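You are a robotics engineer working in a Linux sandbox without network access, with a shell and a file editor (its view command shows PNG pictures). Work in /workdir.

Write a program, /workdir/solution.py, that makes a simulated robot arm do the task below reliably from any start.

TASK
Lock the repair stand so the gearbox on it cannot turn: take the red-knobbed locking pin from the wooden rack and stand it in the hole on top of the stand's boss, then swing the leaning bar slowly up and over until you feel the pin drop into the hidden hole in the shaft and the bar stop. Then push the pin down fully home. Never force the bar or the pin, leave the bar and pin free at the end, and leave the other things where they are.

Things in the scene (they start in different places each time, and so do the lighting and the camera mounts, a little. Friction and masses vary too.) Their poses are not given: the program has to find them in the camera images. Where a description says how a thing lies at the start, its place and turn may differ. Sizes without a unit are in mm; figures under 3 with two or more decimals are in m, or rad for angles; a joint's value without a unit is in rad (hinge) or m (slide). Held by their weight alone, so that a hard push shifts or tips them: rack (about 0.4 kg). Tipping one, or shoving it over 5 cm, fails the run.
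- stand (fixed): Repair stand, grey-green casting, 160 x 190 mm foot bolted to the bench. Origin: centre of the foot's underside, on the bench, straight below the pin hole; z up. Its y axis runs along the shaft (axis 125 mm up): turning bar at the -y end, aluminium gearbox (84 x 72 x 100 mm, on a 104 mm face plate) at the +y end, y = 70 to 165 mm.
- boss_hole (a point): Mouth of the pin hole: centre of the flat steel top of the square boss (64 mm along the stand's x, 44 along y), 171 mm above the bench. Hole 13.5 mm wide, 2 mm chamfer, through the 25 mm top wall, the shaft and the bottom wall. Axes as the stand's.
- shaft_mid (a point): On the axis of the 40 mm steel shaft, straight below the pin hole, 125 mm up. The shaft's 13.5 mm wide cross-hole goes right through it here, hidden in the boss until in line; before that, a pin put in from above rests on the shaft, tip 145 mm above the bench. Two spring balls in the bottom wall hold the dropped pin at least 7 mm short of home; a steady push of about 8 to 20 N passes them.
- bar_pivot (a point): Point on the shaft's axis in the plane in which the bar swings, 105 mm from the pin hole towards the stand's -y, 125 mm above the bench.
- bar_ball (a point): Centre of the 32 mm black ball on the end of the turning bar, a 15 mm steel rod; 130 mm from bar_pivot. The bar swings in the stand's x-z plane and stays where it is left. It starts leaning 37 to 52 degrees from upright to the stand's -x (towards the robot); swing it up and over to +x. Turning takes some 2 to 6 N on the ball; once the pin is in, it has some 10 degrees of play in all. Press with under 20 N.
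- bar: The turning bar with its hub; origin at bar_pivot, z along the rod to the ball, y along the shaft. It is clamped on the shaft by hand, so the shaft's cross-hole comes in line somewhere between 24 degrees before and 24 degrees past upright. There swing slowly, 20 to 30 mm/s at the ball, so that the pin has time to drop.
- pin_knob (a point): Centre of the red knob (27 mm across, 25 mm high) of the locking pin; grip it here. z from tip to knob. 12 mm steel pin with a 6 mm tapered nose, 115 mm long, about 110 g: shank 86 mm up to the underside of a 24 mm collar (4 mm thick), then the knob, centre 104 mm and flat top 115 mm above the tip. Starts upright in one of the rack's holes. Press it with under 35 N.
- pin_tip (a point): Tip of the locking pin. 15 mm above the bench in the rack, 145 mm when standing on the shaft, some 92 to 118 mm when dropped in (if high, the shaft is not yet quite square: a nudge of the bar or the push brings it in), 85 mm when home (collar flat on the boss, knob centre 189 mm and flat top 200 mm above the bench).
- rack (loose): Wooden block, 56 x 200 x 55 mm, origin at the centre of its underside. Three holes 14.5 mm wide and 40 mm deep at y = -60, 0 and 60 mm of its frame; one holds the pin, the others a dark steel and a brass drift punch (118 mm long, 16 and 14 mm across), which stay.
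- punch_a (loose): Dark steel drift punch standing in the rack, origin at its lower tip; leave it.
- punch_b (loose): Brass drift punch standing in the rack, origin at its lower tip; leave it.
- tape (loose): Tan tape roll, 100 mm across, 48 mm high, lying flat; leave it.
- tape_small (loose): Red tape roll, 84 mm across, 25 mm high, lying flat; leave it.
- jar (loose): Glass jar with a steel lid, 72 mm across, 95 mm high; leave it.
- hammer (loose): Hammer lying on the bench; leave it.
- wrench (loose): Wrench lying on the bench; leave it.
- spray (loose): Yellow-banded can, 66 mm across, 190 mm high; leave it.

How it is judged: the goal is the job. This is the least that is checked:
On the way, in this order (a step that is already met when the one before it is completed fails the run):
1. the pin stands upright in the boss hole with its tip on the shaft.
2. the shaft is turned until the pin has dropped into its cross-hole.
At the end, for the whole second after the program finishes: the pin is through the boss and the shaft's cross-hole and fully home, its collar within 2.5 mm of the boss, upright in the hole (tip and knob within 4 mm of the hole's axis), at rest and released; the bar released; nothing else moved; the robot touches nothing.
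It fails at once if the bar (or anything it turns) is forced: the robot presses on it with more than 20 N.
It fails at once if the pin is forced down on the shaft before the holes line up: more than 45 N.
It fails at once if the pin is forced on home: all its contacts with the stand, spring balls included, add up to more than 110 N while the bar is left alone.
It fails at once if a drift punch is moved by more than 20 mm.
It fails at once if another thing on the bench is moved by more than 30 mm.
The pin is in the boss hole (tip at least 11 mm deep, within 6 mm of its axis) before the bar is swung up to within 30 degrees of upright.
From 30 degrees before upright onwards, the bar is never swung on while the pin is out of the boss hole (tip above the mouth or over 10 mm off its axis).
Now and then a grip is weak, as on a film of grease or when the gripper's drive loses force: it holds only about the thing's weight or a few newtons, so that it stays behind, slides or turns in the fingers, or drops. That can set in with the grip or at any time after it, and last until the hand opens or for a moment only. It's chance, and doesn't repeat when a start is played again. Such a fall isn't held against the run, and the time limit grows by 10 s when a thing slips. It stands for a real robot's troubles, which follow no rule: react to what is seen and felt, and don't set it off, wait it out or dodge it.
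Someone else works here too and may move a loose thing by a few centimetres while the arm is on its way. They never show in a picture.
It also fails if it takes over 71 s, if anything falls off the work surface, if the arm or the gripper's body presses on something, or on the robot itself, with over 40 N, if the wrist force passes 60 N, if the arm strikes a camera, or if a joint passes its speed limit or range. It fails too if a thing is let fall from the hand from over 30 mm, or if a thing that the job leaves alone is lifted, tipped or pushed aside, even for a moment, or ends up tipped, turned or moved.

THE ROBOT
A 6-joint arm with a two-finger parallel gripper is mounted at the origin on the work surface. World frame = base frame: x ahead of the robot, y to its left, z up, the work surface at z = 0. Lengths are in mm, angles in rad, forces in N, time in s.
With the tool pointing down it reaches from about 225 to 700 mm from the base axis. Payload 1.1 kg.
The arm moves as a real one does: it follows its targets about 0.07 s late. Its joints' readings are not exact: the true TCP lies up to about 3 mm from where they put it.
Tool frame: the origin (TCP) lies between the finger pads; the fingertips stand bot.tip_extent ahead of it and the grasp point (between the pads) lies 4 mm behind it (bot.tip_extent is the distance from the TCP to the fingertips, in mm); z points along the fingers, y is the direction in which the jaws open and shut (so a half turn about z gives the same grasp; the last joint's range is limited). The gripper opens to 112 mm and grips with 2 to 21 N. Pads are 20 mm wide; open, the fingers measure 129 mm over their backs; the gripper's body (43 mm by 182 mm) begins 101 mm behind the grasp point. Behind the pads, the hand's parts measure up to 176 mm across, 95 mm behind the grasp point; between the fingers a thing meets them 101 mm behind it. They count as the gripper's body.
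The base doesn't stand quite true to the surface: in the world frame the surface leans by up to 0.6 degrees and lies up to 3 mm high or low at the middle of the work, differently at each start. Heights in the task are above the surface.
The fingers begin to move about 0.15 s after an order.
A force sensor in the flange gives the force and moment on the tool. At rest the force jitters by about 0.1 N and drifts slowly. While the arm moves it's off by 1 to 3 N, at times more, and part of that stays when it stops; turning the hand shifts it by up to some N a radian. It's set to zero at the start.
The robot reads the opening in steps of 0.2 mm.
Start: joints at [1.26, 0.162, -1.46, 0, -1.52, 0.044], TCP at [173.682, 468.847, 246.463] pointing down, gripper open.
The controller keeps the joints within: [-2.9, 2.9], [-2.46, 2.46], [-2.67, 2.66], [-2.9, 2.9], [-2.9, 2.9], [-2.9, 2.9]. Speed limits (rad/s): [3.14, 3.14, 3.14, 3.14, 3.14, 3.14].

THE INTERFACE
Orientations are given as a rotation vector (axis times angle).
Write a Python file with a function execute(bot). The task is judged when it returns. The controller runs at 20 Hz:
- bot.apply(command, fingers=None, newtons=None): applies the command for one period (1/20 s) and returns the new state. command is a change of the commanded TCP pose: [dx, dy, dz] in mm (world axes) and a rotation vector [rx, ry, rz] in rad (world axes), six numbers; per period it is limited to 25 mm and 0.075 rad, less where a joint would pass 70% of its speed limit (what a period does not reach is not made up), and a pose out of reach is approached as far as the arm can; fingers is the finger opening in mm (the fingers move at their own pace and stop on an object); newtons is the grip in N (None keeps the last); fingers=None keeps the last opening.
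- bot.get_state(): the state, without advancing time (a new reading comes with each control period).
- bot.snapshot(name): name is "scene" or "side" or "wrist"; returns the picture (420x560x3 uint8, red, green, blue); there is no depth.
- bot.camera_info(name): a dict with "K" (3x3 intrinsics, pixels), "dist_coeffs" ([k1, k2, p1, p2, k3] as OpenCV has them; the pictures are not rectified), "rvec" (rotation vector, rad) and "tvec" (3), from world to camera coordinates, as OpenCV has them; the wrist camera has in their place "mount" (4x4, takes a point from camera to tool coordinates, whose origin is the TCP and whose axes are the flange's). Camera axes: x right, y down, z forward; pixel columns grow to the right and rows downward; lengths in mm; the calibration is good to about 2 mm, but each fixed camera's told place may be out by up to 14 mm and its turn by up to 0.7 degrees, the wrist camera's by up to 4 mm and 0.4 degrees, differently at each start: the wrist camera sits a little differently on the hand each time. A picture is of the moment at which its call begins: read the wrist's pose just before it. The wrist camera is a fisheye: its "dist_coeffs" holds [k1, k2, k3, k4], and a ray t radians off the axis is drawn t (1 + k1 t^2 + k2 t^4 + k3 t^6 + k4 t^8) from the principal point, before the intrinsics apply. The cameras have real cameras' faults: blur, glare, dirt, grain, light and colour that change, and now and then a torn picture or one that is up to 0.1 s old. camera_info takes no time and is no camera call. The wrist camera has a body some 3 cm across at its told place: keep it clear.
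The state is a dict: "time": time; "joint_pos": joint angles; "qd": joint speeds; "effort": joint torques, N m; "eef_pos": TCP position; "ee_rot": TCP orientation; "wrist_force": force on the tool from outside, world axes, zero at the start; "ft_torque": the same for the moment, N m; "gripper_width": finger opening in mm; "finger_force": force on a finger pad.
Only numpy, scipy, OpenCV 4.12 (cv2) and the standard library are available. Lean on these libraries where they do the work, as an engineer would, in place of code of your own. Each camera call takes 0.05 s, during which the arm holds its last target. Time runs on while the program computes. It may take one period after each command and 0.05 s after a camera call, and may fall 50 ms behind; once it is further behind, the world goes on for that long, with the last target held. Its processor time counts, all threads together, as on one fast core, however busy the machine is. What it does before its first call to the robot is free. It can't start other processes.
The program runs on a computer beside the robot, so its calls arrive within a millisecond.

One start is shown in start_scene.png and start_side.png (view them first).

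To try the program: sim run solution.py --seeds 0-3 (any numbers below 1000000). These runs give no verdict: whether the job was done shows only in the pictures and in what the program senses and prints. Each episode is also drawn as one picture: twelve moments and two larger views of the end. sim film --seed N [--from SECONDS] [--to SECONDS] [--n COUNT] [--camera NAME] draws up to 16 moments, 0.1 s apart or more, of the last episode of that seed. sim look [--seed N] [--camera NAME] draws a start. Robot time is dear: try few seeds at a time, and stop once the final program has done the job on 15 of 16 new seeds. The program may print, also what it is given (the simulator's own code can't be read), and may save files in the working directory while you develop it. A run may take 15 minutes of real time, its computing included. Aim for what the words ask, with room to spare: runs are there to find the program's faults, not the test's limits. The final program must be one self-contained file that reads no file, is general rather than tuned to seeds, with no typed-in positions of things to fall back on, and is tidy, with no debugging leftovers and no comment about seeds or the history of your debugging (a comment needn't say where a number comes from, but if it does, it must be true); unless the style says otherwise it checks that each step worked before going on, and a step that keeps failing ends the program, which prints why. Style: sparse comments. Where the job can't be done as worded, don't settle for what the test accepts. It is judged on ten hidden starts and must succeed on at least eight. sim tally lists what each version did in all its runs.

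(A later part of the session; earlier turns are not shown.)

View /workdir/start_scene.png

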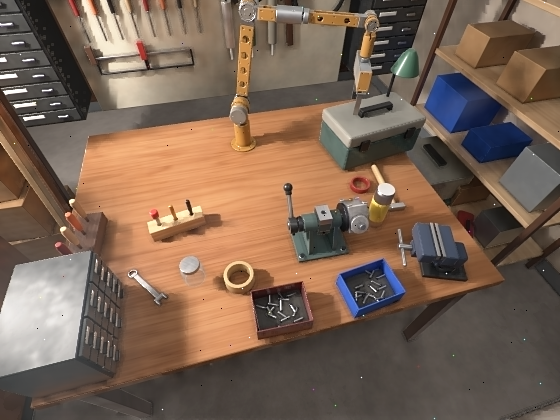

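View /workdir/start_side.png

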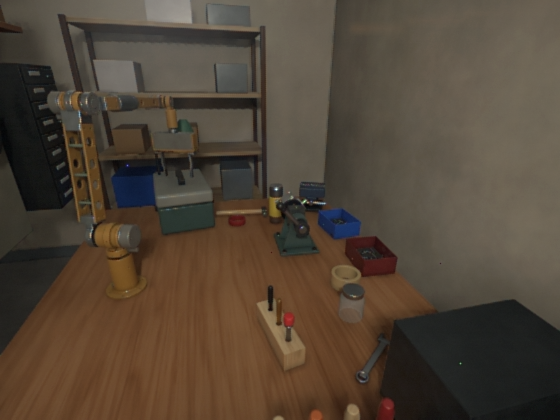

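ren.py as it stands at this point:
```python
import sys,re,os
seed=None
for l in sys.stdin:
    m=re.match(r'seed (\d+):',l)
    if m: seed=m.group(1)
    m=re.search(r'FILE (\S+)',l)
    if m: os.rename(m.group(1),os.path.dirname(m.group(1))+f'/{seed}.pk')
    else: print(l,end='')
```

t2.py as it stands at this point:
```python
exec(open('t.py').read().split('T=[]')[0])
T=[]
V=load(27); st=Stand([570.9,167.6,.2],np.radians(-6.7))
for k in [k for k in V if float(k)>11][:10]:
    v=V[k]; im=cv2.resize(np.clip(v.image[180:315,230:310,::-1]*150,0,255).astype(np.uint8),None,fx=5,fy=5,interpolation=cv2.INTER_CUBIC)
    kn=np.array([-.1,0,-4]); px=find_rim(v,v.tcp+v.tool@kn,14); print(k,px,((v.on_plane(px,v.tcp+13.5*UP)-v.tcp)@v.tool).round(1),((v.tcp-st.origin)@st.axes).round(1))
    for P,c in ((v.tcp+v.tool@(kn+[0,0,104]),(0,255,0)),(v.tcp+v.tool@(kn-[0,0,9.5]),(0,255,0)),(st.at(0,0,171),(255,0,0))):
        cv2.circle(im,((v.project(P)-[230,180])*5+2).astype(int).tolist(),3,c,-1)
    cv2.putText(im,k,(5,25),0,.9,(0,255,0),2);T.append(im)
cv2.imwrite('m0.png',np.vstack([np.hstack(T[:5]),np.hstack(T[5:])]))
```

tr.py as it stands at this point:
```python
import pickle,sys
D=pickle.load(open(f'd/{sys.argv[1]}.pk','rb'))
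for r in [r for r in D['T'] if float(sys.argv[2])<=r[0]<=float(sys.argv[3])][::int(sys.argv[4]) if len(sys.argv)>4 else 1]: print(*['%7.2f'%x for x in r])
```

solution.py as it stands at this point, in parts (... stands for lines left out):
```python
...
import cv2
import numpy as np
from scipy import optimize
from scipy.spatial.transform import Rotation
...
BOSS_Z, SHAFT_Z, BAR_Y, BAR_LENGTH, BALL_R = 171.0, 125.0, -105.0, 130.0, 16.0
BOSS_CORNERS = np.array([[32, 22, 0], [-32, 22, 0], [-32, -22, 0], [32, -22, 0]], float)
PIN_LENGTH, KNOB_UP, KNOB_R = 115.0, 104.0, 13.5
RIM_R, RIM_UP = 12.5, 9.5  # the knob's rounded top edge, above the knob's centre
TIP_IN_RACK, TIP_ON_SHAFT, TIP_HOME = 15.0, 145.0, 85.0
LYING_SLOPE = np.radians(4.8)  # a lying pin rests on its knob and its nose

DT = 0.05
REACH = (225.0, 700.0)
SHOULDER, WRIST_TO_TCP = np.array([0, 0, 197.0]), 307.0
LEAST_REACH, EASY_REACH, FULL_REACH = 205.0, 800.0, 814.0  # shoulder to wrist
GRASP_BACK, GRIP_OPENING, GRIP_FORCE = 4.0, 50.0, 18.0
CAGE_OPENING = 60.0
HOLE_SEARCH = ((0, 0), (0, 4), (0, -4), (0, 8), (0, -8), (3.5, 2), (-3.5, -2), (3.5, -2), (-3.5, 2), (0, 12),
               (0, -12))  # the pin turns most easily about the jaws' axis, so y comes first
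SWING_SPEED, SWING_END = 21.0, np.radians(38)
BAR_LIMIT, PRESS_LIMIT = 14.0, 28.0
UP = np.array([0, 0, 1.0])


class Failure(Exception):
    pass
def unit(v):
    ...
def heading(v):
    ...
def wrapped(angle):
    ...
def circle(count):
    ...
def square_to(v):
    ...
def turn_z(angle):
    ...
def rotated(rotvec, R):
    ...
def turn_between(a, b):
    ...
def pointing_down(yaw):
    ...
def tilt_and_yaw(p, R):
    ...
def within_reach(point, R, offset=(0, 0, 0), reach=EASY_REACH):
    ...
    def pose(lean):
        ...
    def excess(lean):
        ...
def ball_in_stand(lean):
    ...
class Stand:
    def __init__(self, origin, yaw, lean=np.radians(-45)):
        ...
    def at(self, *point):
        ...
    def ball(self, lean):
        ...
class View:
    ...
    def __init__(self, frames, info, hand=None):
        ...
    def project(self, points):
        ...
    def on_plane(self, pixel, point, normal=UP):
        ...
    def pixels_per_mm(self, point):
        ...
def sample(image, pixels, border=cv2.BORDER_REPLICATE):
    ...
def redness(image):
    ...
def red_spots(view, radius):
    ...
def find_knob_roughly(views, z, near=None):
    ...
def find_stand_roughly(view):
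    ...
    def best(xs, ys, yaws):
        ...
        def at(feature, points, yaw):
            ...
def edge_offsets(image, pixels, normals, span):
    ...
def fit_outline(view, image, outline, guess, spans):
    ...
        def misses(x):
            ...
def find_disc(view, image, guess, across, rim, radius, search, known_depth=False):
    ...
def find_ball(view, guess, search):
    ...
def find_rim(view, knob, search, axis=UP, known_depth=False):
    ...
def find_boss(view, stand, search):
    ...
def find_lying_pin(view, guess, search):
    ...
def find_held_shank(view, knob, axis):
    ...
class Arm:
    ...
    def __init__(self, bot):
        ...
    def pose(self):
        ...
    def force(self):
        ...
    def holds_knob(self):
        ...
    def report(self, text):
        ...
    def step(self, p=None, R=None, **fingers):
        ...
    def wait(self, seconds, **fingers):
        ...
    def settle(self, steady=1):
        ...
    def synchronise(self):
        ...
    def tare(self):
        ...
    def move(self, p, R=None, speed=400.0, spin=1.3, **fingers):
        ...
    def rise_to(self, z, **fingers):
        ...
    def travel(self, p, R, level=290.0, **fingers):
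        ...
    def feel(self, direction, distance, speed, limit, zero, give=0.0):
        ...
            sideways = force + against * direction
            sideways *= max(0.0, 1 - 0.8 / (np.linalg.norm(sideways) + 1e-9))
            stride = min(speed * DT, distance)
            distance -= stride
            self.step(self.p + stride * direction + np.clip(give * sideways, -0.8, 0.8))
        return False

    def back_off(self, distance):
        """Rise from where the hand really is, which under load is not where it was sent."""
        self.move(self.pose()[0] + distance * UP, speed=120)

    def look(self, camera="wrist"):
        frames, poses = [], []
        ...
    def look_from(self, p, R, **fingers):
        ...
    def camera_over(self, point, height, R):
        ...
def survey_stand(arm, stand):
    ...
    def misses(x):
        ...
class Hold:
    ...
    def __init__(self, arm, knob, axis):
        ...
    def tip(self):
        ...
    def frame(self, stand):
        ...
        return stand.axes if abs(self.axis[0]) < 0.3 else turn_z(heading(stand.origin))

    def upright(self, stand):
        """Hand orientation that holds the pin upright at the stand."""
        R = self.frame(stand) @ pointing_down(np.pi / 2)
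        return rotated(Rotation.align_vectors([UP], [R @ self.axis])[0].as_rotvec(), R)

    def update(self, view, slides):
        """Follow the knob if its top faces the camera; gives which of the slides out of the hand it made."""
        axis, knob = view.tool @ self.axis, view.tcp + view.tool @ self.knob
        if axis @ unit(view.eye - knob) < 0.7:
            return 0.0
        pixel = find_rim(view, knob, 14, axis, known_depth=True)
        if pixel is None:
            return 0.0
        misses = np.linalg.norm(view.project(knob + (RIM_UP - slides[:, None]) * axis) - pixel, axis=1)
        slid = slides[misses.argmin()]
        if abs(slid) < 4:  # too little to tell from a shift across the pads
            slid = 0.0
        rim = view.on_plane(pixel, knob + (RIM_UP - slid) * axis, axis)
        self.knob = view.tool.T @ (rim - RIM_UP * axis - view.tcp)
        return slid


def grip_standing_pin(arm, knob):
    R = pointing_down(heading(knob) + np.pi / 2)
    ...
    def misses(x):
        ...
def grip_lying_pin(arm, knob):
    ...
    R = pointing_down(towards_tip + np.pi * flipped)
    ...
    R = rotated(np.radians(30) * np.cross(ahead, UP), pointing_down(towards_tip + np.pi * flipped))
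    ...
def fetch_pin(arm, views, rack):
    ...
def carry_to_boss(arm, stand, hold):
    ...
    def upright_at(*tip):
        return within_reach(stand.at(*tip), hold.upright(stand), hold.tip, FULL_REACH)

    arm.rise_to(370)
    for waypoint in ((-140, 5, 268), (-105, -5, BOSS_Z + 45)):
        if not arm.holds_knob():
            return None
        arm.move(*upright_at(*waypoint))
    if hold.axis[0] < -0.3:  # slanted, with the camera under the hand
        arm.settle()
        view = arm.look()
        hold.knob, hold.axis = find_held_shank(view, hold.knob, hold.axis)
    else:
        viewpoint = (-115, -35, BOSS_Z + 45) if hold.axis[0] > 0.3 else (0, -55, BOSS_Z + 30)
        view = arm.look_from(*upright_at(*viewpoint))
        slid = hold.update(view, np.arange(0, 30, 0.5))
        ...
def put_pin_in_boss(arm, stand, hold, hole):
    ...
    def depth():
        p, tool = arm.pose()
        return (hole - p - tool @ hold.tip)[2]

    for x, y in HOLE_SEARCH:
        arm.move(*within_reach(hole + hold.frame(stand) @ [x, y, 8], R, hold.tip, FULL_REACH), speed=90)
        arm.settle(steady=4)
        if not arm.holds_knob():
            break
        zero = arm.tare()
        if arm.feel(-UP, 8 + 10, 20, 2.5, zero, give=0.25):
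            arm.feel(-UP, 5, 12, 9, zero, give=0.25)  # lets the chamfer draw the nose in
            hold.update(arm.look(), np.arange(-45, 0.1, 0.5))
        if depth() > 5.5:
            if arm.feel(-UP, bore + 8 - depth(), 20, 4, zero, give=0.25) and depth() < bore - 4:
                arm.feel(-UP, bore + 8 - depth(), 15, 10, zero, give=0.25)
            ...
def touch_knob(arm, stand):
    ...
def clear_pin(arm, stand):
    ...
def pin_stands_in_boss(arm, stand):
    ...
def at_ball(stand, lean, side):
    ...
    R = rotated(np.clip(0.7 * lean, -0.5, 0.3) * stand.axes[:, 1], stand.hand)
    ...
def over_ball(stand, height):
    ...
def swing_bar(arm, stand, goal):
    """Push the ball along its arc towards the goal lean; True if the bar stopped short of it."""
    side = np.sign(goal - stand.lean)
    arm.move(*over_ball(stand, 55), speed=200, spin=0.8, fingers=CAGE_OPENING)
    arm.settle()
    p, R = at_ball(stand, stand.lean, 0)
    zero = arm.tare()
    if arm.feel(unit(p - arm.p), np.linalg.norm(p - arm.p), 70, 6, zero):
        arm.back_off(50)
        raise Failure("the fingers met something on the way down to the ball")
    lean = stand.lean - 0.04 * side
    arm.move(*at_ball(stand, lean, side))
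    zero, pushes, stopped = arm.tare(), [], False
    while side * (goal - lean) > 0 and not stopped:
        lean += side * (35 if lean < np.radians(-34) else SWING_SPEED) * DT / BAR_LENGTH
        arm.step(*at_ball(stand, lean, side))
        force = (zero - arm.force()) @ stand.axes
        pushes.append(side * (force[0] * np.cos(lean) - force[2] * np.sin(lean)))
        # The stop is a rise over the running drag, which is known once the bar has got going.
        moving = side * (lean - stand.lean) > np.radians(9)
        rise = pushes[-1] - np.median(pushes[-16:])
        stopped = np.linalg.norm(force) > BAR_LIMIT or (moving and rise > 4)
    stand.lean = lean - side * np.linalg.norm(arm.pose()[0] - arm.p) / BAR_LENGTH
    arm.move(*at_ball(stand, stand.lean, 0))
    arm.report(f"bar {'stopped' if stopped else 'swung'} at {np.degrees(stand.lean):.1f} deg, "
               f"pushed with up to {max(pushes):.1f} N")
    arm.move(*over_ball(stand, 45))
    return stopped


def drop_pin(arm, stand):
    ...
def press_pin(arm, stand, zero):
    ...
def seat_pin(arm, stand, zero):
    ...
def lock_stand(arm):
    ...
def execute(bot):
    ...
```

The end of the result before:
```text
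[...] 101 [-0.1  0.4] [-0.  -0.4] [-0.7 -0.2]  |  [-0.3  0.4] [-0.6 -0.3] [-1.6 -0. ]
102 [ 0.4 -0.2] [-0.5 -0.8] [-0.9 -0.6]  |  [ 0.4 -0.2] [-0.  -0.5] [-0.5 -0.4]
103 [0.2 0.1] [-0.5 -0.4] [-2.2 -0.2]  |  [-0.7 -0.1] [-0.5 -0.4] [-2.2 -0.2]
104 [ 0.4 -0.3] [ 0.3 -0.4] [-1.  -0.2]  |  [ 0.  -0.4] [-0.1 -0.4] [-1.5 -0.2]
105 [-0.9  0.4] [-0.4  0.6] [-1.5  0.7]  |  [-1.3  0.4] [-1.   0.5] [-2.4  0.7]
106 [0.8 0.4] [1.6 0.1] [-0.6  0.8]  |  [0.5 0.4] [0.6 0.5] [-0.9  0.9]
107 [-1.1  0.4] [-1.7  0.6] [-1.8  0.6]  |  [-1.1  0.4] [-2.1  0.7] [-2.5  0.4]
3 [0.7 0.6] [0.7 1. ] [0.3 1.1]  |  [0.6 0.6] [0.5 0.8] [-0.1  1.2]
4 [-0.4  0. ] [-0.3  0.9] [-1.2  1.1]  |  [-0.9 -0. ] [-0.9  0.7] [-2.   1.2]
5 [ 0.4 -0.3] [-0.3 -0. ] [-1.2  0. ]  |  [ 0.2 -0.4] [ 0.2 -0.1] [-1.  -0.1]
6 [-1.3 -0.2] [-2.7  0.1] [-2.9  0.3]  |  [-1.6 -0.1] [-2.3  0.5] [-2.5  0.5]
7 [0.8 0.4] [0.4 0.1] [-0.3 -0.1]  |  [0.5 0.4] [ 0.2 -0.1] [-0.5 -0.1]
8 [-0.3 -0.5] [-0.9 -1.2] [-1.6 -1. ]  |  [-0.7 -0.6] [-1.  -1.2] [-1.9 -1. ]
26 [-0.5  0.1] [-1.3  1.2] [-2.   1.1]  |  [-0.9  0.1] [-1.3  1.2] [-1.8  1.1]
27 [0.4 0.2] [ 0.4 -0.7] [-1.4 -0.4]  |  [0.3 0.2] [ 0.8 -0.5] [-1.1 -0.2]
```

```bash
cd /workdir; python3 - <<'E'
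s=open('solution.py').read()
def rep(a,b,n=1):
    global s
    assert s.count(a)==n,(s.count(a),a)
    s=s.replace(a,b)
rep('''    def update(self, view, slides):
        """Follow the knob if its top faces the camera; gives which of the slides out of the hand it made."""''','''    def update(self, view, pressed=False):
        """Follow the knob if its top faces the camera; gives how far the pin slid out of the hand."""''')
rep("        misses = np.linalg.norm(view.project(knob + (RIM_UP - slides","        slides = np.arange(-45, 0.1, 0.5) if pressed else np.arange(0, 30, 0.5)\n        misses = np.linalg.norm(view.project(knob + (RIM_UP - slides")
rep("if abs(slid) < 4:","if 0 < slid < 4:")
rep("hold.update(arm.look(), np.arange(-45, 0.1, 0.5))","hold.update(arm.look(), pressed=True)",2)
rep("hold.update(view, np.arange(0, 30, 0.5))","hold.update(view)")
open('solution.py','w').write(s)
E
(cat solution.py dev.py; echo "GRIP_FORCE=2.0") > p7.py;  sim run p7.py --seeds 27-29 | python3 ren.py | grep -v -E 'find_knob_r|drawn|printed'
cat > off.py <<'E'

_cb=carry_to_boss
def carry_to_boss(arm,stand,hold):
    h=_cb(arm,stand,hold); return None if h is None else h+stand.axes@[1.5,-6,0]
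E
cat solution.py dev.py off.py > p8.py;  sim run p8.py --seeds 30-31 | python3 ren.py | grep -v -E 'find_knob_r|drawn|printed'
```

```text
seed 27: ran (46.73 s, 0.12 s of it while the program computed)
  peaks (forces smoothed over 0.04 s; joint_speed as a share of its limit): {'wrist_N': 22.25, 'joint_speed': 0.43}
      5.7 s  stand at [570.4 168.    0.8], turned -6.7 deg, bar at -49.4 deg
             grip_standing_pin {'knob': array([-0.1,  0. , -4. ]), 'axis': array([-0.,  0., -1.])}
     21.1 s  pin tip 22.9 mm into the boss
     23.9 s  pin standing, its tip 146.8 mm above the bench
     35.7 s  bar stopped at 32.0 deg, pushed with up to 9.1 N
     39.9 s  pin tip 96.1 mm above the bench
     45.4 s  collar 0.0 mm above the boss
     45.4 s  done: the stand is locked
seed 28: ran (46.45 s, 0.15 s of it while the program computed)
  peaks (forces smoothed over 0.04 s; joint_speed as a share of its limit): {'wrist_N': 21.87, 'joint_speed': 0.5}
      6.2 s  stand at [665.4 186.7   1.3], turned -16.7 deg, bar at -37.9 deg
             grip_standing_pin {'knob': array([-0.13,  0.  , -5.15]), 'axis': array([-0.,  0., -1.])}
     19.7 s  the pin has slid 8 mm in the fingers
     24.3 s  pin tip 27.0 mm into the boss
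     27.5 s  pin standing, its tip 146.7 mm above the bench
     36.5 s  bar stopped at 9.6 deg, pushed with up to 7.5 N
     39.9 s  pin tip 95.2 mm above the bench
     45.1 s  collar -0.1 mm above the boss
     45.1 s  done: the stand is locked
seed 29: ran (43.19 s, 0.14 s of it while the program computed)
  peaks (forces smoothed over 0.04 s; joint_speed as a share of its limit): {'wrist_N': 21.84, 'joint_speed': 0.41}
      6.6 s  stand at [602.8  62.6   0.6], turned -8.0 deg, bar at -39.1 deg
             grip_standing_pin {'knob': array([-0.65,  0.  , -3.98]), 'axis': array([ 0.,  0., -1.])}
     22.1 s  pin tip 27.7 mm into the boss
     25.4 s  pin standing, its tip 144.1 mm above the bench
     32.9 s  bar stopped at -5.3 deg, pushed with up to 9.3 N
     36.7 s  pin tip 95.7 mm above the bench
     41.9 s  collar 0.1 mm above the boss
     41.9 s  done: the stand is locked
3 run
seed 30: ran (48.09 s, 0.14 s of it while the program computed)
  peaks (forces smoothed over 0.04 s; joint_speed as a share of its limit): {'wrist_N': 8.4, 'joint_speed': 0.43}
      5.4 s  stand at [496.4 223.5  -2.7], turned 2.7 deg, bar at -46.8 deg
             grip_standing_pin {'knob': array([-0.41,  0.  , -4.83]), 'axis': array([ 0.,  0., -1.])}
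     20.4 s  pin tip -2.5 mm into the boss
     23.0 s  pin tip -2.0 mm into the boss
     25.8 s  pin tip -2.6 mm into the boss
     27.9 s  pin tip -2.3 mm into the boss
     30.3 s  pin tip -2.7 mm into the boss
     33.1 s  pin tip -3.6 mm into the boss
     35.8 s  pin tip -3.6 mm into the boss
     38.2 s  pin tip -3.7 mm into the boss
     40.9 s  pin tip -3.8 mm into the boss
     43.6 s  pin tip -4.0 mm into the boss
     46.5 s  pin tip -4.2 mm into the boss
     46.8 s  giving up: the pin doesn't find the hole in the boss
seed 31: ran (60.63 s, 0.13 s of it while the program computed)
  peaks (forces smoothed over 0.04 s; joint_speed as a share of its limit): {'wrist_N': 22.12, 'joint_speed': 0.43}
      5.3 s  stand at [522.2 175.4   0.5], turned -1.5 deg, bar at -46.9 deg
             grip_standing_pin {'knob': array([-0.13,  0.  , -4.07]), 'axis': array([-0.,  0., -1.])}
     20.6 s  pin tip -1.9 mm into the boss
     22.7 s  pin tip -1.7 mm into the boss
     25.5 s  pin tip -1.9 mm into the boss
     28.3 s  pin tip -1.9 mm into the boss
     31.2 s  pin tip -2.0 mm into the boss
     33.5 s  pin tip -2.5 mm into the boss
     35.6 s  pin tip -2.4 mm into the boss
     37.7 s  pin tip -2.5 mm into the boss
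     41.1 s  pin tip 24.1 mm into the boss
     44.3 s  pin standing, its tip 145.3 mm above the bench
     50.6 s  bar stopped at -16.5 deg, pushed with up to 6.7 N
     54.3 s  pin tip 95.2 mm above the bench
     59.3 s  collar -0.1 mm above the boss
     59.3 s  done: the stand is locked
2 run
```

```bash
cd /workdir; cat > t2.py <<'E'
exec(open('t.py').read().split('T=[]')[0])
T=[]
for j,st in ((30,Stand([496.4,223.5,-2.7],np.radians(2.7))),(31,Stand([522.2,175.4,.5],np.radians(-1.5)))):
  V=load(j)
  for k in [k for k in V if float(k)>16][:10]:
    v=V[k]; im=cv2.resize(np.clip(v.image[180:280,230:310,::-1]*100,0,255).astype(np.uint8),None,fx=5,fy=5,interpolation=cv2.INTER_CUBIC)
    kn=np.array([-.1,0,-4]);print(k,((v.tcp-st.origin)@st.axes).round(1))
    for P,c in ((v.tcp+v.tool@(kn+[0,0,104]),(0,255,0)),(st.at(0,0,171),(255,0,0))):
        cv2.circle(im,((v.project(P)-[230,180])*5+2).astype(int).tolist(),3,c,-1)
    cv2.putText(im,k,(5,25),0,.9,(0,255,0),2);T.append(im)
cv2.imwrite('m0.png',np.vstack([np.hstack(T[i:i+5]) for i in (0,5,10,15)]))
E
python3 t2.py; python3 tr.py 30 21 26
```

View /workdir/m0.png

```text
17.9 [ 1.000e-01 -5.420e+01  2.993e+02]
20.4 [  3.5  -4.9 269.7]
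23.0 [  3.7  -0.8 269.1]
25.8 [  2.7  -8.1 269.8]
27.9 [  3.5   2.5 269.4]
30.3 [  2.2 -12.7 269.8]
33.1 [  7.4  -3.7 269.7]
35.8 [ -1.   -6.5 269.7]
38.2 [  7.2  -7.4 269.8]
40.9 [ -0.5  -3.  269.5]
17.9 [ 2.000e-01 -5.520e+01  3.006e+02]
20.6 [  2.3  -3.9 269.8]
22.7 [2.100e+00 2.000e-01 2.696e+02]
25.5 [  1.5  -7.8 269.8]
28.3 [  2.3   3.2 269.8]
31.2 [  1.2 -11.7 269.9]
33.5 [  5.6  -2.5 269.9]
35.6 [ -2.2  -5.5 269.8]
37.7 [  5.5  -6.2 269.9]
41.1 [ -1.5  -2.3 243.3]
  21.04  498.96  222.50  272.44   -0.97    2.71   -1.10   -0.25    0.00   -1.10   26.49    0.00   -1.60   -1.16
  21.09  498.96  222.50  272.44   -0.89    2.76   -0.94   -0.28   -0.54   -1.01   26.49    0.00   -1.60   -1.16
  21.14  498.96  222.50  272.44   -0.76    2.61   -0.84   -0.48   -0.47   -1.09   26.49    0.00   -1.60   -1.16
  21.19  498.96  222.50  272.44   -0.59    2.29   -0.75   -0.66   -0.67   -1.55   26.49    0.00   -1.60   -1.16
  21.24  498.96  222.50  272.44   -0.38    1.78   -0.70   -0.49   -0.53   -0.62   26.49    0.00   -1.60   -1.16
  21.29  498.96  222.50  272.44   -0.13    1.14   -0.66   -0.76   -0.65   -0.97   26.49    0.00   -1.60   -1.16
  21.34  498.96  222.50  272.44    0.20    0.32   -0.63   -0.87   -0.36   -0.99   26.49    0.00   -1.60   -1.16
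  21.39  498.96  222.50  272.44    0.61   -0.67   -0.61   -0.82   -0.48   -0.78   26.49    0.00   -1.60   -1.16
  21.44  498.96  222.50  272.44    0.95   -1.48   -0.59   -0.10   -0.80   -1.30   26.49    0.00   -1.60   -1.16
  21.49  498.96  222.50  272.44    0.81   -1.22   -0.59   -0.53   -0.04   -1.48   26.49    0.00   -1.60   -1.16
  21.54  498.96  222.50  272.44    0.80   -1.14   -0.58   -0.84   -0.03   -1.34   26.49    0.00   -1.60   -1.16
  21.59  498.96  222.50  272.44    0.86   -1.26   -0.56   -0.37    0.28   -1.50   26.49    0.00   -1.60   -1.16
  21.64  498.96  222.50  272.44    0.92   -1.46   -0.56   -0.49   -0.07   -1.44   26.49    0.00   -1.60   -1.16
  21.69  498.96  222.50  272.44    0.87   -1.39   -0.56   -0.59   -0.05   -1.19   26.49    0.00   -1.60   -1.16
  21.74  498.96  222.50  272.44    0.89   -1.46   -0.57   -0.42   -0.24   -1.52   26.49    0.00   -1.60   -1.16
  21.79  498.96  222.50  272.44    0.85   -1.41   -0.56   -0.29    0.10   -1.41   26.49    0.00   -1.60   -1.16
  21.84  498.96  222.50  272.44    0.87   -1.46   -0.56   -0.06    0.26   -1.09   26.49    0.00   -1.60   -1.16
  21.89  498.96  222.50  272.44    0.85   -1.43   -0.56   -0.64   -0.03   -1.37   26.49    0.00   -1.60   -1.16
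  21.94  498.96  222.50  272.44    0.85   -1.46   -0.56   -0.41   -0.12   -1.38   26.49    0.00   -1.60   -1.16
  21.99  498.96  222.50  272.44    0.84   -1.43   -0.56   -0.26   -0.03   -1.43   26.49    0.00   -1.60   -1.16
  22.04  498.96  222.50  272.44    0.85   -1.46   -0.56   -0.15   -0.10   -1.41   26.49    0.00   -1.60   -1.16
  22.09  498.96  222.50  272.44    0.83   -1.44   -0.56   -0.38   -0.16   -1.15   26.49    0.00   -1.60   -1.16
  22.14  498.96  222.50  272.44    0.85   -1.47   -0.56   -0.22    0.06   -1.18   26.49    0.00   -1.60   -1.16
  22.19  498.96  222.50  272.44    0.84   -1.44   -0.56   -0.19    0.13   -1.32   26.49    0.00   -1.60   -1.16
  22.24  498.96  222.50  272.44    0.84   -1.45   -0.57   -0.40   -0.12   -1.41   26.49    0.00   -1.60   -1.16
  22.29  498.96  222.50  271.44    0.84   -1.44    0.44   -0.50   -0.16   -1.29   26.49    0.00   -1.60   -1.16
  22.34  498.96  222.50  270.44    0.91   -1.42    1.43   -0.49    0.04   -1.29   26.49    0.00   -1.60   -1.16
  22.39  498.96  222.50  269.44    1.14   -1.30    2.40   -0.63    0.10   -0.80   26.49    0.00   -1.60   -1.16
  22.44  498.96  222.50  268.44    1.48   -1.15    2.72   -0.70   -0.43   -1.06   26.49    0.00   -1.60   -1.16
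  22.49  498.96  222.50  267.44    1.74   -0.98    2.46   -0.52   -0.26   -0.95   26.49    0.00   -1.59   -1.16
  22.54  498.96  222.50  266.44    1.82   -0.73    2.14   -0.92   -0.82   -0.96   26.49    0.00   -1.59   -1.16
  22.59  498.93  222.46  265.44    1.76   -0.47    1.76   -0.53   -0.57   -1.09   26.49    0.00   -1.59   -1.16
  22.64  498.93  222.46  264.44    1.65   -0.30    2.51   -0.64   -0.64    2.86   26.49    0.00   -1.59   -1.16
  22.69  498.93  222.46  263.84    1.59   -0.07    2.92   -0.57   -0.25    4.74   26.49    0.00   -1.59   -1.16
  22.74  498.93  222.46  263.24    1.49    0.11    3.43   -0.92   -0.55    5.74   26.49    0.00   -1.58   -1.16
  22.79  498.93  222.45  262.64    1.40    0.28    3.94   -0.34   -0.66    6.15   26.49    0.00   -1.58   -1.16
  22.84  498.93  222.45  262.04    1.33    0.36    4.49   -0.68   -0.47    7.18   26.49    0.00   -1.58   -1.16
  22.89  498.93  222.45  261.44    1.27    0.40    5.04   -0.54   -0.76    8.46   26.49    0.00   -1.58   -1.16
  23.09  499.05  222.50  262.69    1.07    0.43    3.76   -0.75   -0.44    8.06   26.49    0.00   -1.58   -1.16
  23.14  499.35  222.62  265.66    0.77    0.32    0.83   -0.60   -0.54    6.07   26.49    0.00   -1.58   -1.16
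  23.19  499.70  222.75  269.21    0.44    0.23   -2.43    0.51   -0.58    0.59   26.49    0.00   -1.58   -1.16
  23.24  500.00  222.87  272.18   -1.28   -0.27   -5.00   -0.50   -0.08   -1.98   26.49    0.00   -1.59   -1.16
  23.29  500.12  222.92  273.43   -2.62   -0.90   -4.75   -0.33   -0.01   -1.19   26.49    0.00   -1.60   -1.16
  23.34  500.03  221.56  273.28   -2.65    0.31   -2.90   -0.53   -0.65   -0.96   26.49    0.00   -1.61   -1.16
  23.39  499.84  218.58  272.94   -1.51    3.74   -2.23   -0.29   -1.09   -0.67   26.49    0.00   -1.60   -1.16
  23.44  499.65  215.60  272.60   -0.14    6.94   -2.19    1.36    0.33   -1.24   26.49    0.00   -1.60   -1.16
  23.49  499.57  214.25  272.44   -0.66    6.77   -1.77   -0.97    0.08   -0.86   26.49    0.00   -1.60   -1.17
  23.54  499.57  214.25  272.44   -0.88    3.55   -1.52   -0.26    0.00   -1.01   26.49    0.00   -1.60   -1.17
  23.59  499.57  214.25  272.44   -0.73    0.42   -1.38   -1.83   -0.09   -1.45   26.49    0.00   -1.60   -1.17
  23.64  499.57  214.25  272.44    0.24   -0.42   -1.24   -0.47   -0.07   -0.86   26.49    0.00   -1.60   -1.17
  23.69  499.57  214.25  272.44    0.64    0.32   -1.11   -0.10   -0.41   -1.18   26.49    0.00   -1.60   -1.17
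  23.74  499.57  214.25  272.44    1.17    0.86   -0.95   -0.52   -0.08   -1.34   26.49    0.00   -1.60   -1.17
  23.79  499.57  214.25  272.44    1.44    0.97   -0.80   -0.47   -0.44   -0.99   26.49    0.00   -1.60   -1.17
  23.84  499.57  214.25  272.44    1.23    0.65   -0.69   -0.89   -0.07   -0.95   26.49    0.00   -1.60   -1.17
  23.89  499.57  214.25  272.44    1.16    0.20   -0.63   -0.22    0.23   -1.32   26.49    0.00   -1.60   -1.17
  23.94  499.57  214.25  272.44    1.10   -0.08   -0.57   -0.74   -0.16   -1.46   26.49    0.00   -1.60   -1.17
  23.99  499.57  214.25  272.44    0.92    0.14   -0.52   -0.79   -0.02   -0.76   26.49    0.00   -1.60   -1.17
  24.04  499.57  214.25  272.44    0.89    0.12   -0.48   -0.58   -0.59   -0.72   26.49    0.00   -1.60   -1.17
  24.09  499.57  214.25  272.44    0.95   -0.07   -0.45   -0.55   -0.13   -1.23   26.49    0.00   -1.60   -1.17
  24.14  499.57  214.25  272.44    0.90   -0.00   -0.43   -0.80    0.01   -1.24   26.49    0.00   -1.60   -1.17
  24.19  499.57  214.25  272.44    0.87    0.03   -0.43   -0.92   -0.16   -1.05   26.49    0.00   -1.60   -1.17
  24.24  499.57  214.25  272.44    0.91   -0.10   -0.42   -0.56   -0.33   -1.46   26.49    0.00   -1.60   -1.17
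  24.29  499.57  214.25  272.44    0.86   -0.01   -0.42   -1.04   -0.04   -1.20   26.49    0.00   -1.60   -1.17
  24.34  499.57  214.25  272.44    0.87   -0.05   -0.43   -0.86   -0.18   -1.09   26.49    0.00   -1.60   -1.17
  24.39  499.57  214.25  272.44    0.85   -0.02   -0.43   -0.63   -0.18   -1.11   26.49    0.00   -1.60   -1.17
  24.44  499.57  214.25  272.44    0.82    0.06   -0.44   -0.82   -0.08   -1.32   26.49    0.00   -1.60   -1.17
  24.49  499.57  214.25  272.44    0.79    0.15   -0.43   -0.27    0.01   -1.04   26.49    0.00   -1.60   -1.17
  24.54  499.57  214.25  272.44    0.75    0.25   -0.44   -0.38   -0.30   -1.16   26.49    0.00   -1.60   -1.17
  24.59  499.57  214.25  272.44    0.70    0.34   -0.43   -0.55   -0.01   -1.31   26.49    0.00   -1.60   -1.17
  24.64  499.57  214.25  272.44    0.67    0.42   -0.44   -0.32   -0.25   -0.84   26.49    0.00   -1.60   -1.17
  24.69  499.57  214.25  272.44    0.64    0.49   -0.43   -0.46   -0.15   -1.02   26.49    0.00   -1.60   -1.17
  24.74  499.57  214.25  272.44    0.60    0.57   -0.44   -0.45   -0.35   -1.31   26.49    0.00   -1.60   -1.17
  24.79  499.57  214.25  272.44    0.58    0.62   -0.44   -0.36   -0.19   -0.92   26.49    0.00   -1.60   -1.17
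  24.84  499.57  214.25  272.44    0.57    0.65   -0.43   -0.34   -0.34   -1.27   26.49    0.00   -1.60   -1.17
  24.89  499.57  214.25  272.44    0.56    0.67   -0.44   -0.19   -0.36   -1.02   26.49    0.00   -1.60   -1.17
  24.94  499.57  214.25  272.44    0.55    0.69   -0.44   -0.34   -0.32   -1.43   26.49    0.00   -1.60   -1.17
  24.99  499.57  214.25  271.44    0.55    0.69    0.50    0.14   -0.33   -0.87   26.49    0.00   -1.60   -1.17
  25.04  499.57  214.25  270.44    0.50    0.67    0.91   -0.07   -0.21   -0.79   26.49    0.00   -1.60   -1.17
  25.09  499.57  214.25  269.44    0.37    0.61    0.88   -0.94   -0.31   -1.52   26.49    0.00   -1.59   -1.17
  25.14  499.57  214.25  268.44    0.25    0.56    0.77   -0.30   -0.31   -0.86   26.49    0.00   -1.59   -1.17
  25.19  499.57  214.25  267.44    0.18    0.52    0.71   -0.58   -0.95   -1.05   26.49    0.00   -1.59   -1.17
  25.24  499.57  214.25  266.44    0.13    0.49    0.74   -0.07   -0.04    2.56   26.49    0.00   -1.59   -1.17
  25.29  499.57  214.25  265.84    0.07    0.46    1.37   -0.53   -0.29    1.67   26.49    0.00   -1.59   -1.17
  25.34  499.57  214.25  265.24    0.03    0.42    1.95   -0.41   -0.38    2.16   26.49    0.00   -1.59   -1.17
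  25.39  499.57  214.25  264.64   -0.00    0.39    2.53   -0.58   -0.19    3.39   26.49    0.00   -1.59   -1.17
  25.44  499.57  214.25  264.04   -0.05    0.35    3.10   -0.36   -0.28    4.52   26.49    0.00   -1.59   -1.17
  25.49  499.57  214.25  263.44    0.03    0.42    3.67   -1.14   -0.14    5.65   26.49    0.00   -1.58   -1.17
  25.54  499.55  214.25  262.84    0.06    0.51    4.25   -1.18   -0.22    6.76   26.49    0.00   -1.58   -1.17
  25.59  499.53  214.25  262.24    0.04    0.69    4.84   -1.05   -0.24    7.64   26.49    0.00   -1.58   -1.17
  25.64  499.53  214.25  261.64   -0.02    0.98    5.42   -1.28   -0.58    8.07   26.49    0.00   -1.58   -1.17
  25.84  499.51  214.42  262.93   -0.15    1.40    4.11   -1.65   -0.46    7.90   26.49    0.00   -1.58   -1.17
  25.89  499.46  214.83  266.01   -0.27    0.75    1.08   -1.25   -0.55    5.79   26.49    0.00   -1.58   -1.17
  25.94  499.41  215.31  269.69   -0.19   -0.20   -2.46   -0.66   -0.37   -0.10   26.49    0.00   -1.58   -1.17
  25.99  499.36  215.71  272.76   -0.46   -0.69   -5.08   -1.07   -0.85   -1.75   26.49    0.00   -1.59   -1.17
```

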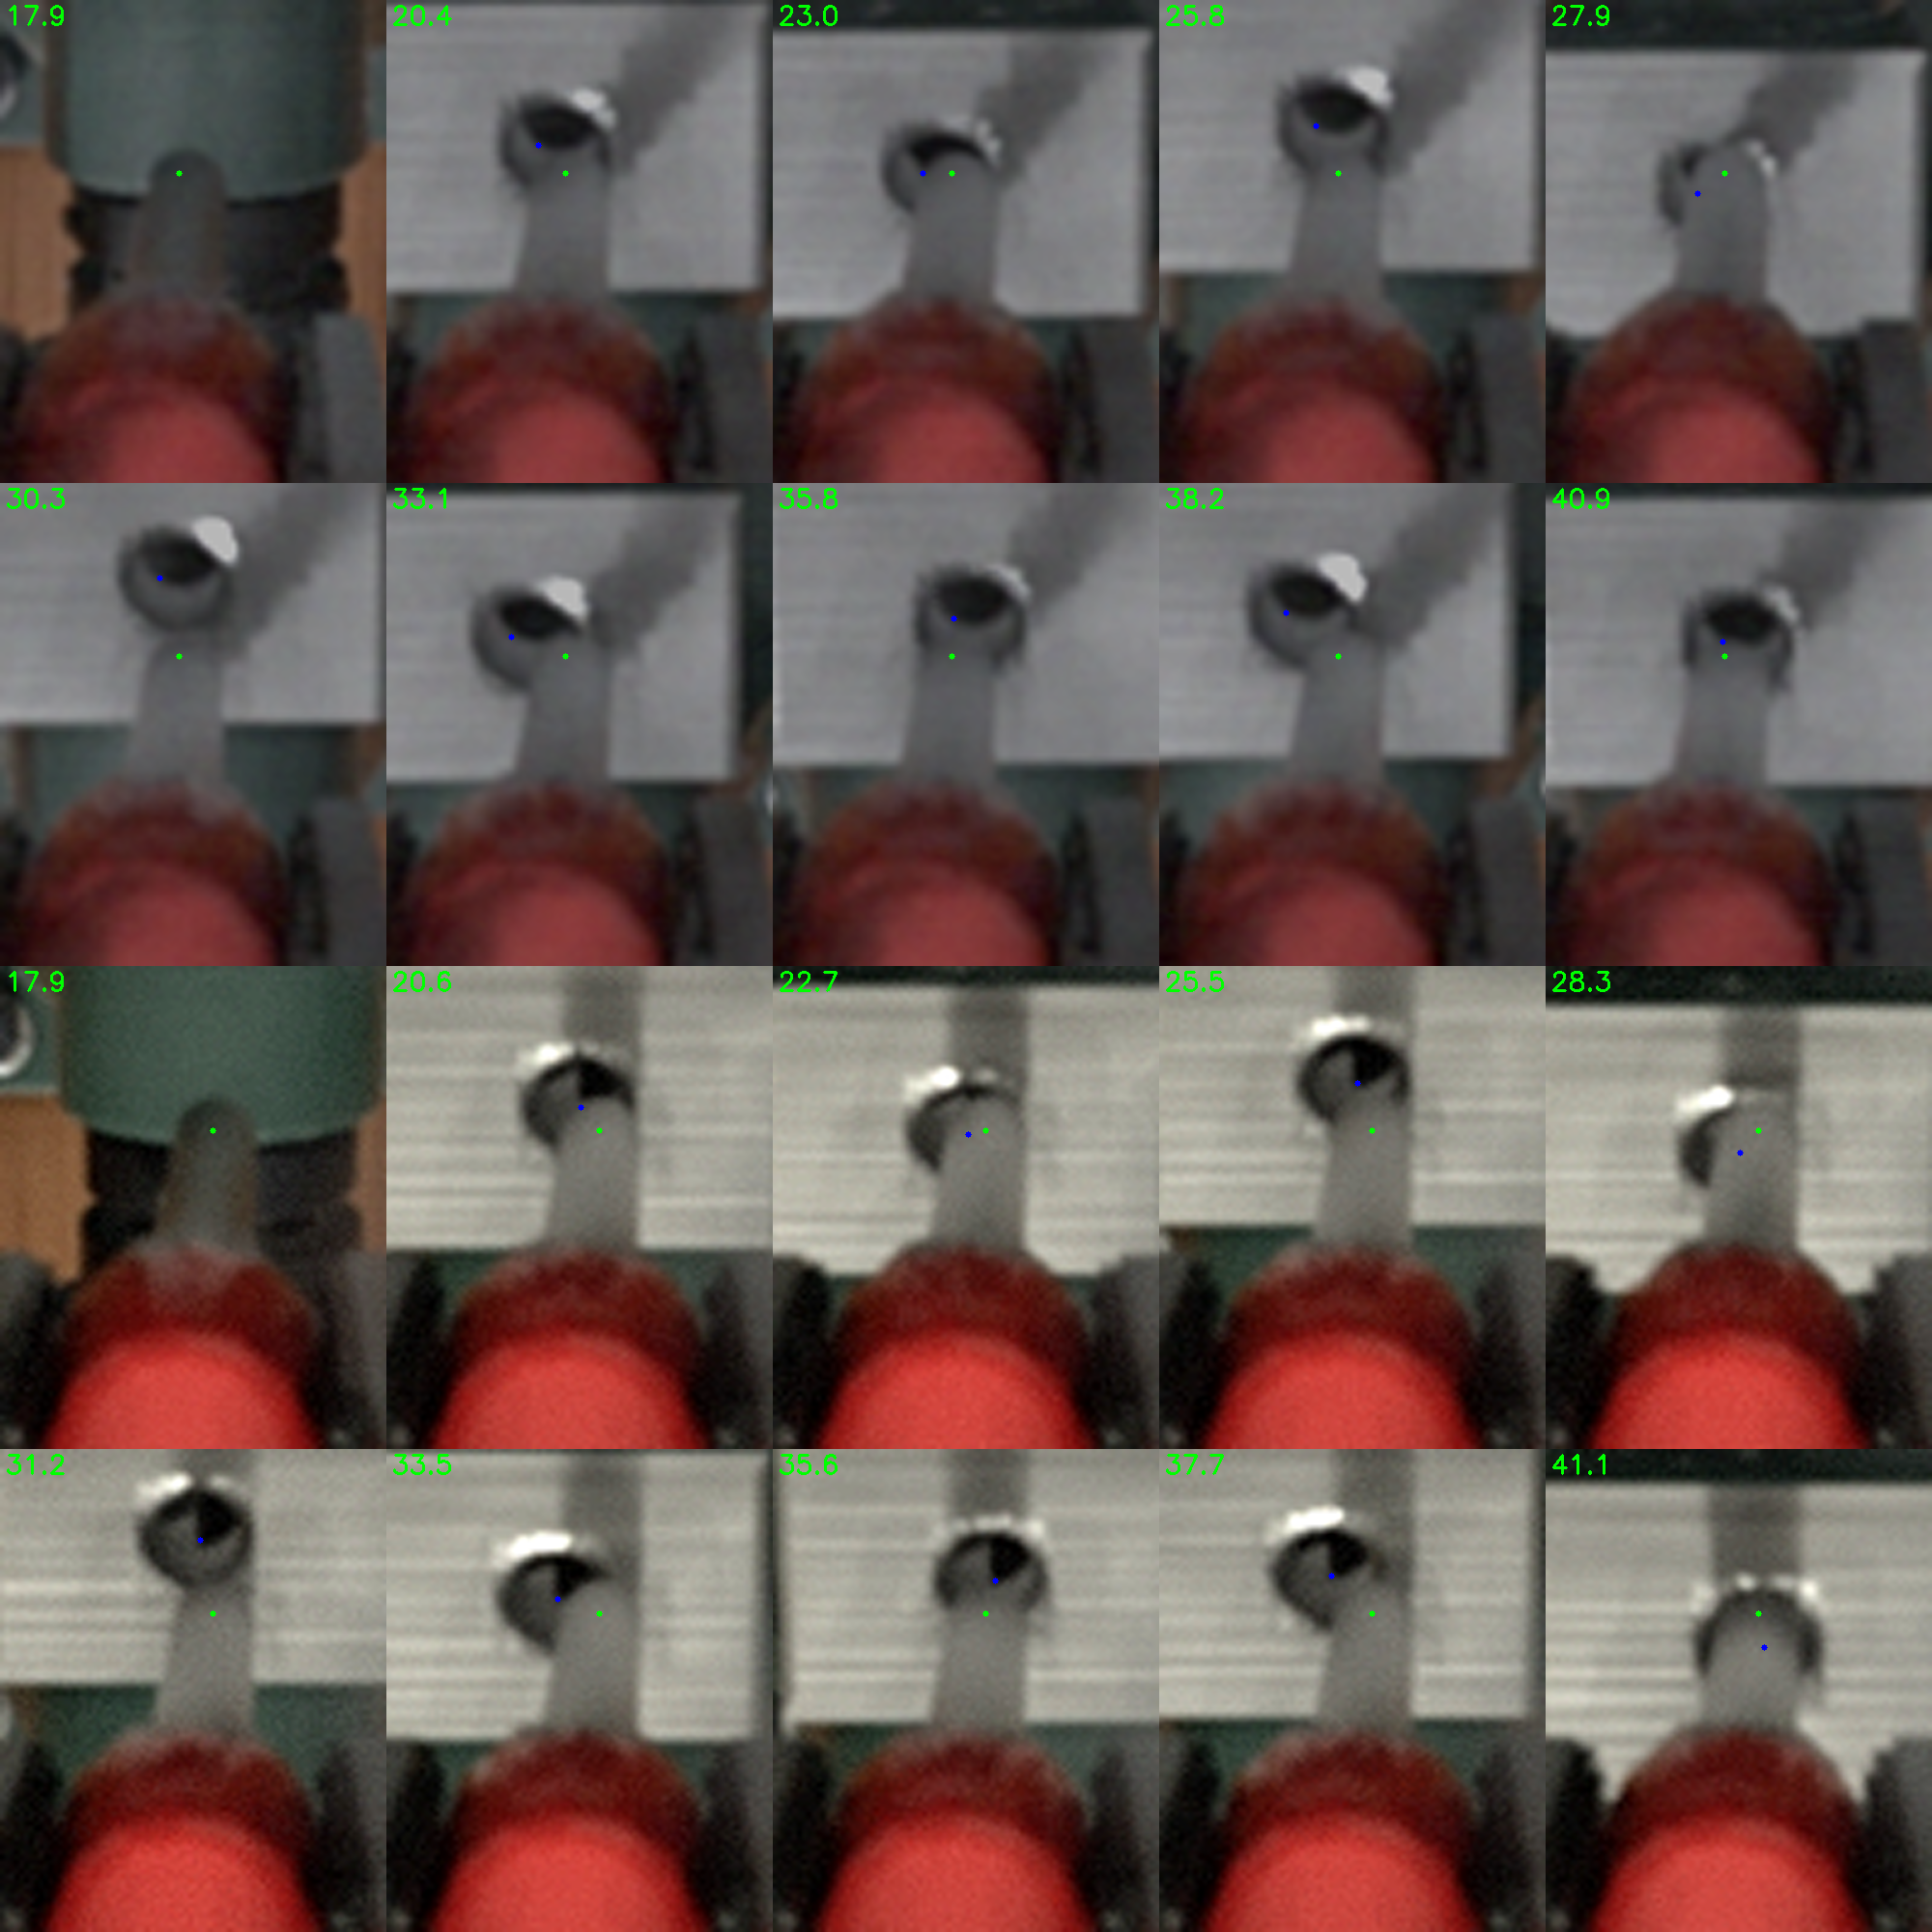

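```bash
cd /workdir; python3 - <<'E'
s=open('solution.py').read()
def rep(a,b,n=1):
    global s
    assert s.count(a)==n,(s.count(a),a)
    s=s.replace(a,b)
def between(a,b,new):
    global s
    i=s.index(a);j=s.index(b,i);s=s[:i]+new+s[j:]
between("HOLE_SEARCH = ","SWING_SPEED","""HOLE_SEARCH = ((0, 0), (0, 7), (0, -7), (6, 0), (-6, 0), (0, 13), (0, -13))  # the pin turns most easily along y
""")
rep("    def back_off(",'''    def rub(self, radius, pressure, zero):
        """Spiral outwards under light pressure; True as soon as the hand sinks."""
        centre, level = self.p.copy(), self.pose()[0][2]
        for u in np.sqrt(np.linspace(0, 1, 40)):
            angle = 2 * np.pi * 2.2 * u
            centre[2] += np.clip(0.2 * ((self.force() - zero)[2] - pressure), -0.5, 0.5)
            self.step(centre + radius * u * np.array([np.cos(angle), np.sin(angle), 0]))
            if self.pose()[0][2] < level - 1.5:
                self.step(np.r_[self.pose()[0][:2], self.p[2]])
                return True
        self.move(centre)
        return False

    def back_off(''')
between("        if arm.feel(-UP, 8 + 10","        if depth() > 5.5",'''        if arm.feel(-UP, 8 + 10, 20, 2.5, zero, give=0.25):
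            if arm.rub(5.5, 3, zero):
                arm.feel(-UP, 8, 15, 8, zero, give=0.25)
            hold.update(arm.look(), pressed=True)
''')
rep("np.radians(38)","np.radians(40)")
open('solution.py','w').write(s)
E
cat > off.py <<'E'

_cb=carry_to_boss
def carry_to_boss(arm,stand,hold):
    h=_cb(arm,stand,hold); a=stand.origin[0]*3.1; m=3.5+stand.origin[1]%4; o=m*np.array([np.cos(a),np.sin(a),0]);print('OFF',o)
    return None if h is None else h+stand.axes@o
def drop_pin(*a): raise Failure('end of test')
_rub=Arm.rub
def rub(self,*a):
    t=self.state['time'];r=_rub(self,*a);print('   rub',r,round(self.state['time']-t,2));return r
Arm.rub=rub
E
cat solution.py dev.py off.py > p8.py;  sim run p8.py --seeds 30-35 | python3 ren.py | grep -v -E 'find_knob_r|drawn|printed|grip_st|stand at'
```

```text
seed 30: ran (28.22 s, 0.12 s of it while the program computed)
  peaks (forces smoothed over 0.04 s; joint_speed as a share of its limit): {'wrist_N': 7.43, 'joint_speed': 0.43}
    OFF [ 6.37 -2.85  0.  ]
       rub True 1.2
     24.0 s  pin tip 25.3 mm into the boss
     26.9 s  pin standing, its tip 145.1 mm above the bench
     26.9 s  giving up: end of test
seed 31: ran (32.07 s, 0.12 s of it while the program computed)
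  peaks (forces smoothed over 0.04 s; joint_speed as a share of its limit): {'wrist_N': 5.97, 'joint_speed': 0.43}
    OFF [-4.24 -5.39  0.  ]
       rub False 2.2
     22.5 s  pin tip -0.8 mm into the boss
       rub True 1.65
     27.9 s  pin tip 24.9 mm into the boss
     30.8 s  pin standing, its tip 145.4 mm above the bench
     30.8 s  giving up: end of test
seed 32: ran (37.67 s, 0.12 s of it while the program computed)
  peaks (forces smoothed over 0.04 s; joint_speed as a share of its limit): {'wrist_N': 5.22, 'joint_speed': 0.43}
    OFF [-1.36  4.29  0.  ]
       rub False 2.2
     24.3 s  pin tip -0.8 mm into the boss
       rub False 2.2
     28.9 s  pin tip -0.8 mm into the boss
       rub True 0.15
     33.2 s  pin tip 25.3 mm into the boss
     36.4 s  pin standing, its tip 144.9 mm above the bench
     36.4 s  giving up: end of test
seed 33: ran (47.08 s, 0.12 s of it while the program computed)
  peaks (forces smoothed over 0.04 s; joint_speed as a share of its limit): {'wrist_N': 5.48, 'joint_speed': 0.42}
    OFF [6.71 1.62 0.  ]
       rub False 2.2
     25.0 s  pin tip -1.5 mm into the boss
       rub False 2.2
     29.6 s  pin tip -1.5 mm into the boss
       rub False 2.2
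     34.3 s  pin tip -3.5 mm into the boss
       rub False 2.2
     38.9 s  pin tip -3.4 mm into the boss
     42.6 s  pin tip 23.0 mm into the boss
     45.8 s  pin standing, its tip 144.4 mm above the bench
     45.8 s  giving up: end of test
seed 34: ran (31.02 s, 0.12 s of it while the program computed)
  peaks (forces smoothed over 0.04 s; joint_speed as a share of its limit): {'wrist_N': 4.5, 'joint_speed': 0.42}
    OFF [-3.95  3.91  0.  ]
       rub True 1.65
     26.4 s  pin tip 23.6 mm into the boss
     29.7 s  pin standing, its tip 143.8 mm above the bench
     29.7 s  giving up: end of test
seed 35: ran (33.22 s, 0.12 s of it while the program computed)
  peaks (forces smoothed over 0.04 s; joint_speed as a share of its limit): {'wrist_N': 5.22, 'joint_speed': 0.41}
    OFF [ 0.24 -3.5   0.  ]
       rub False 2.2
     23.3 s  pin tip 0.4 mm into the boss
       rub True 1.6
     29.1 s  pin tip 23.8 mm into the boss
     31.9 s  pin standing, its tip 146.2 mm above the bench
     31.9 s  giving up: end of test
6 run
```

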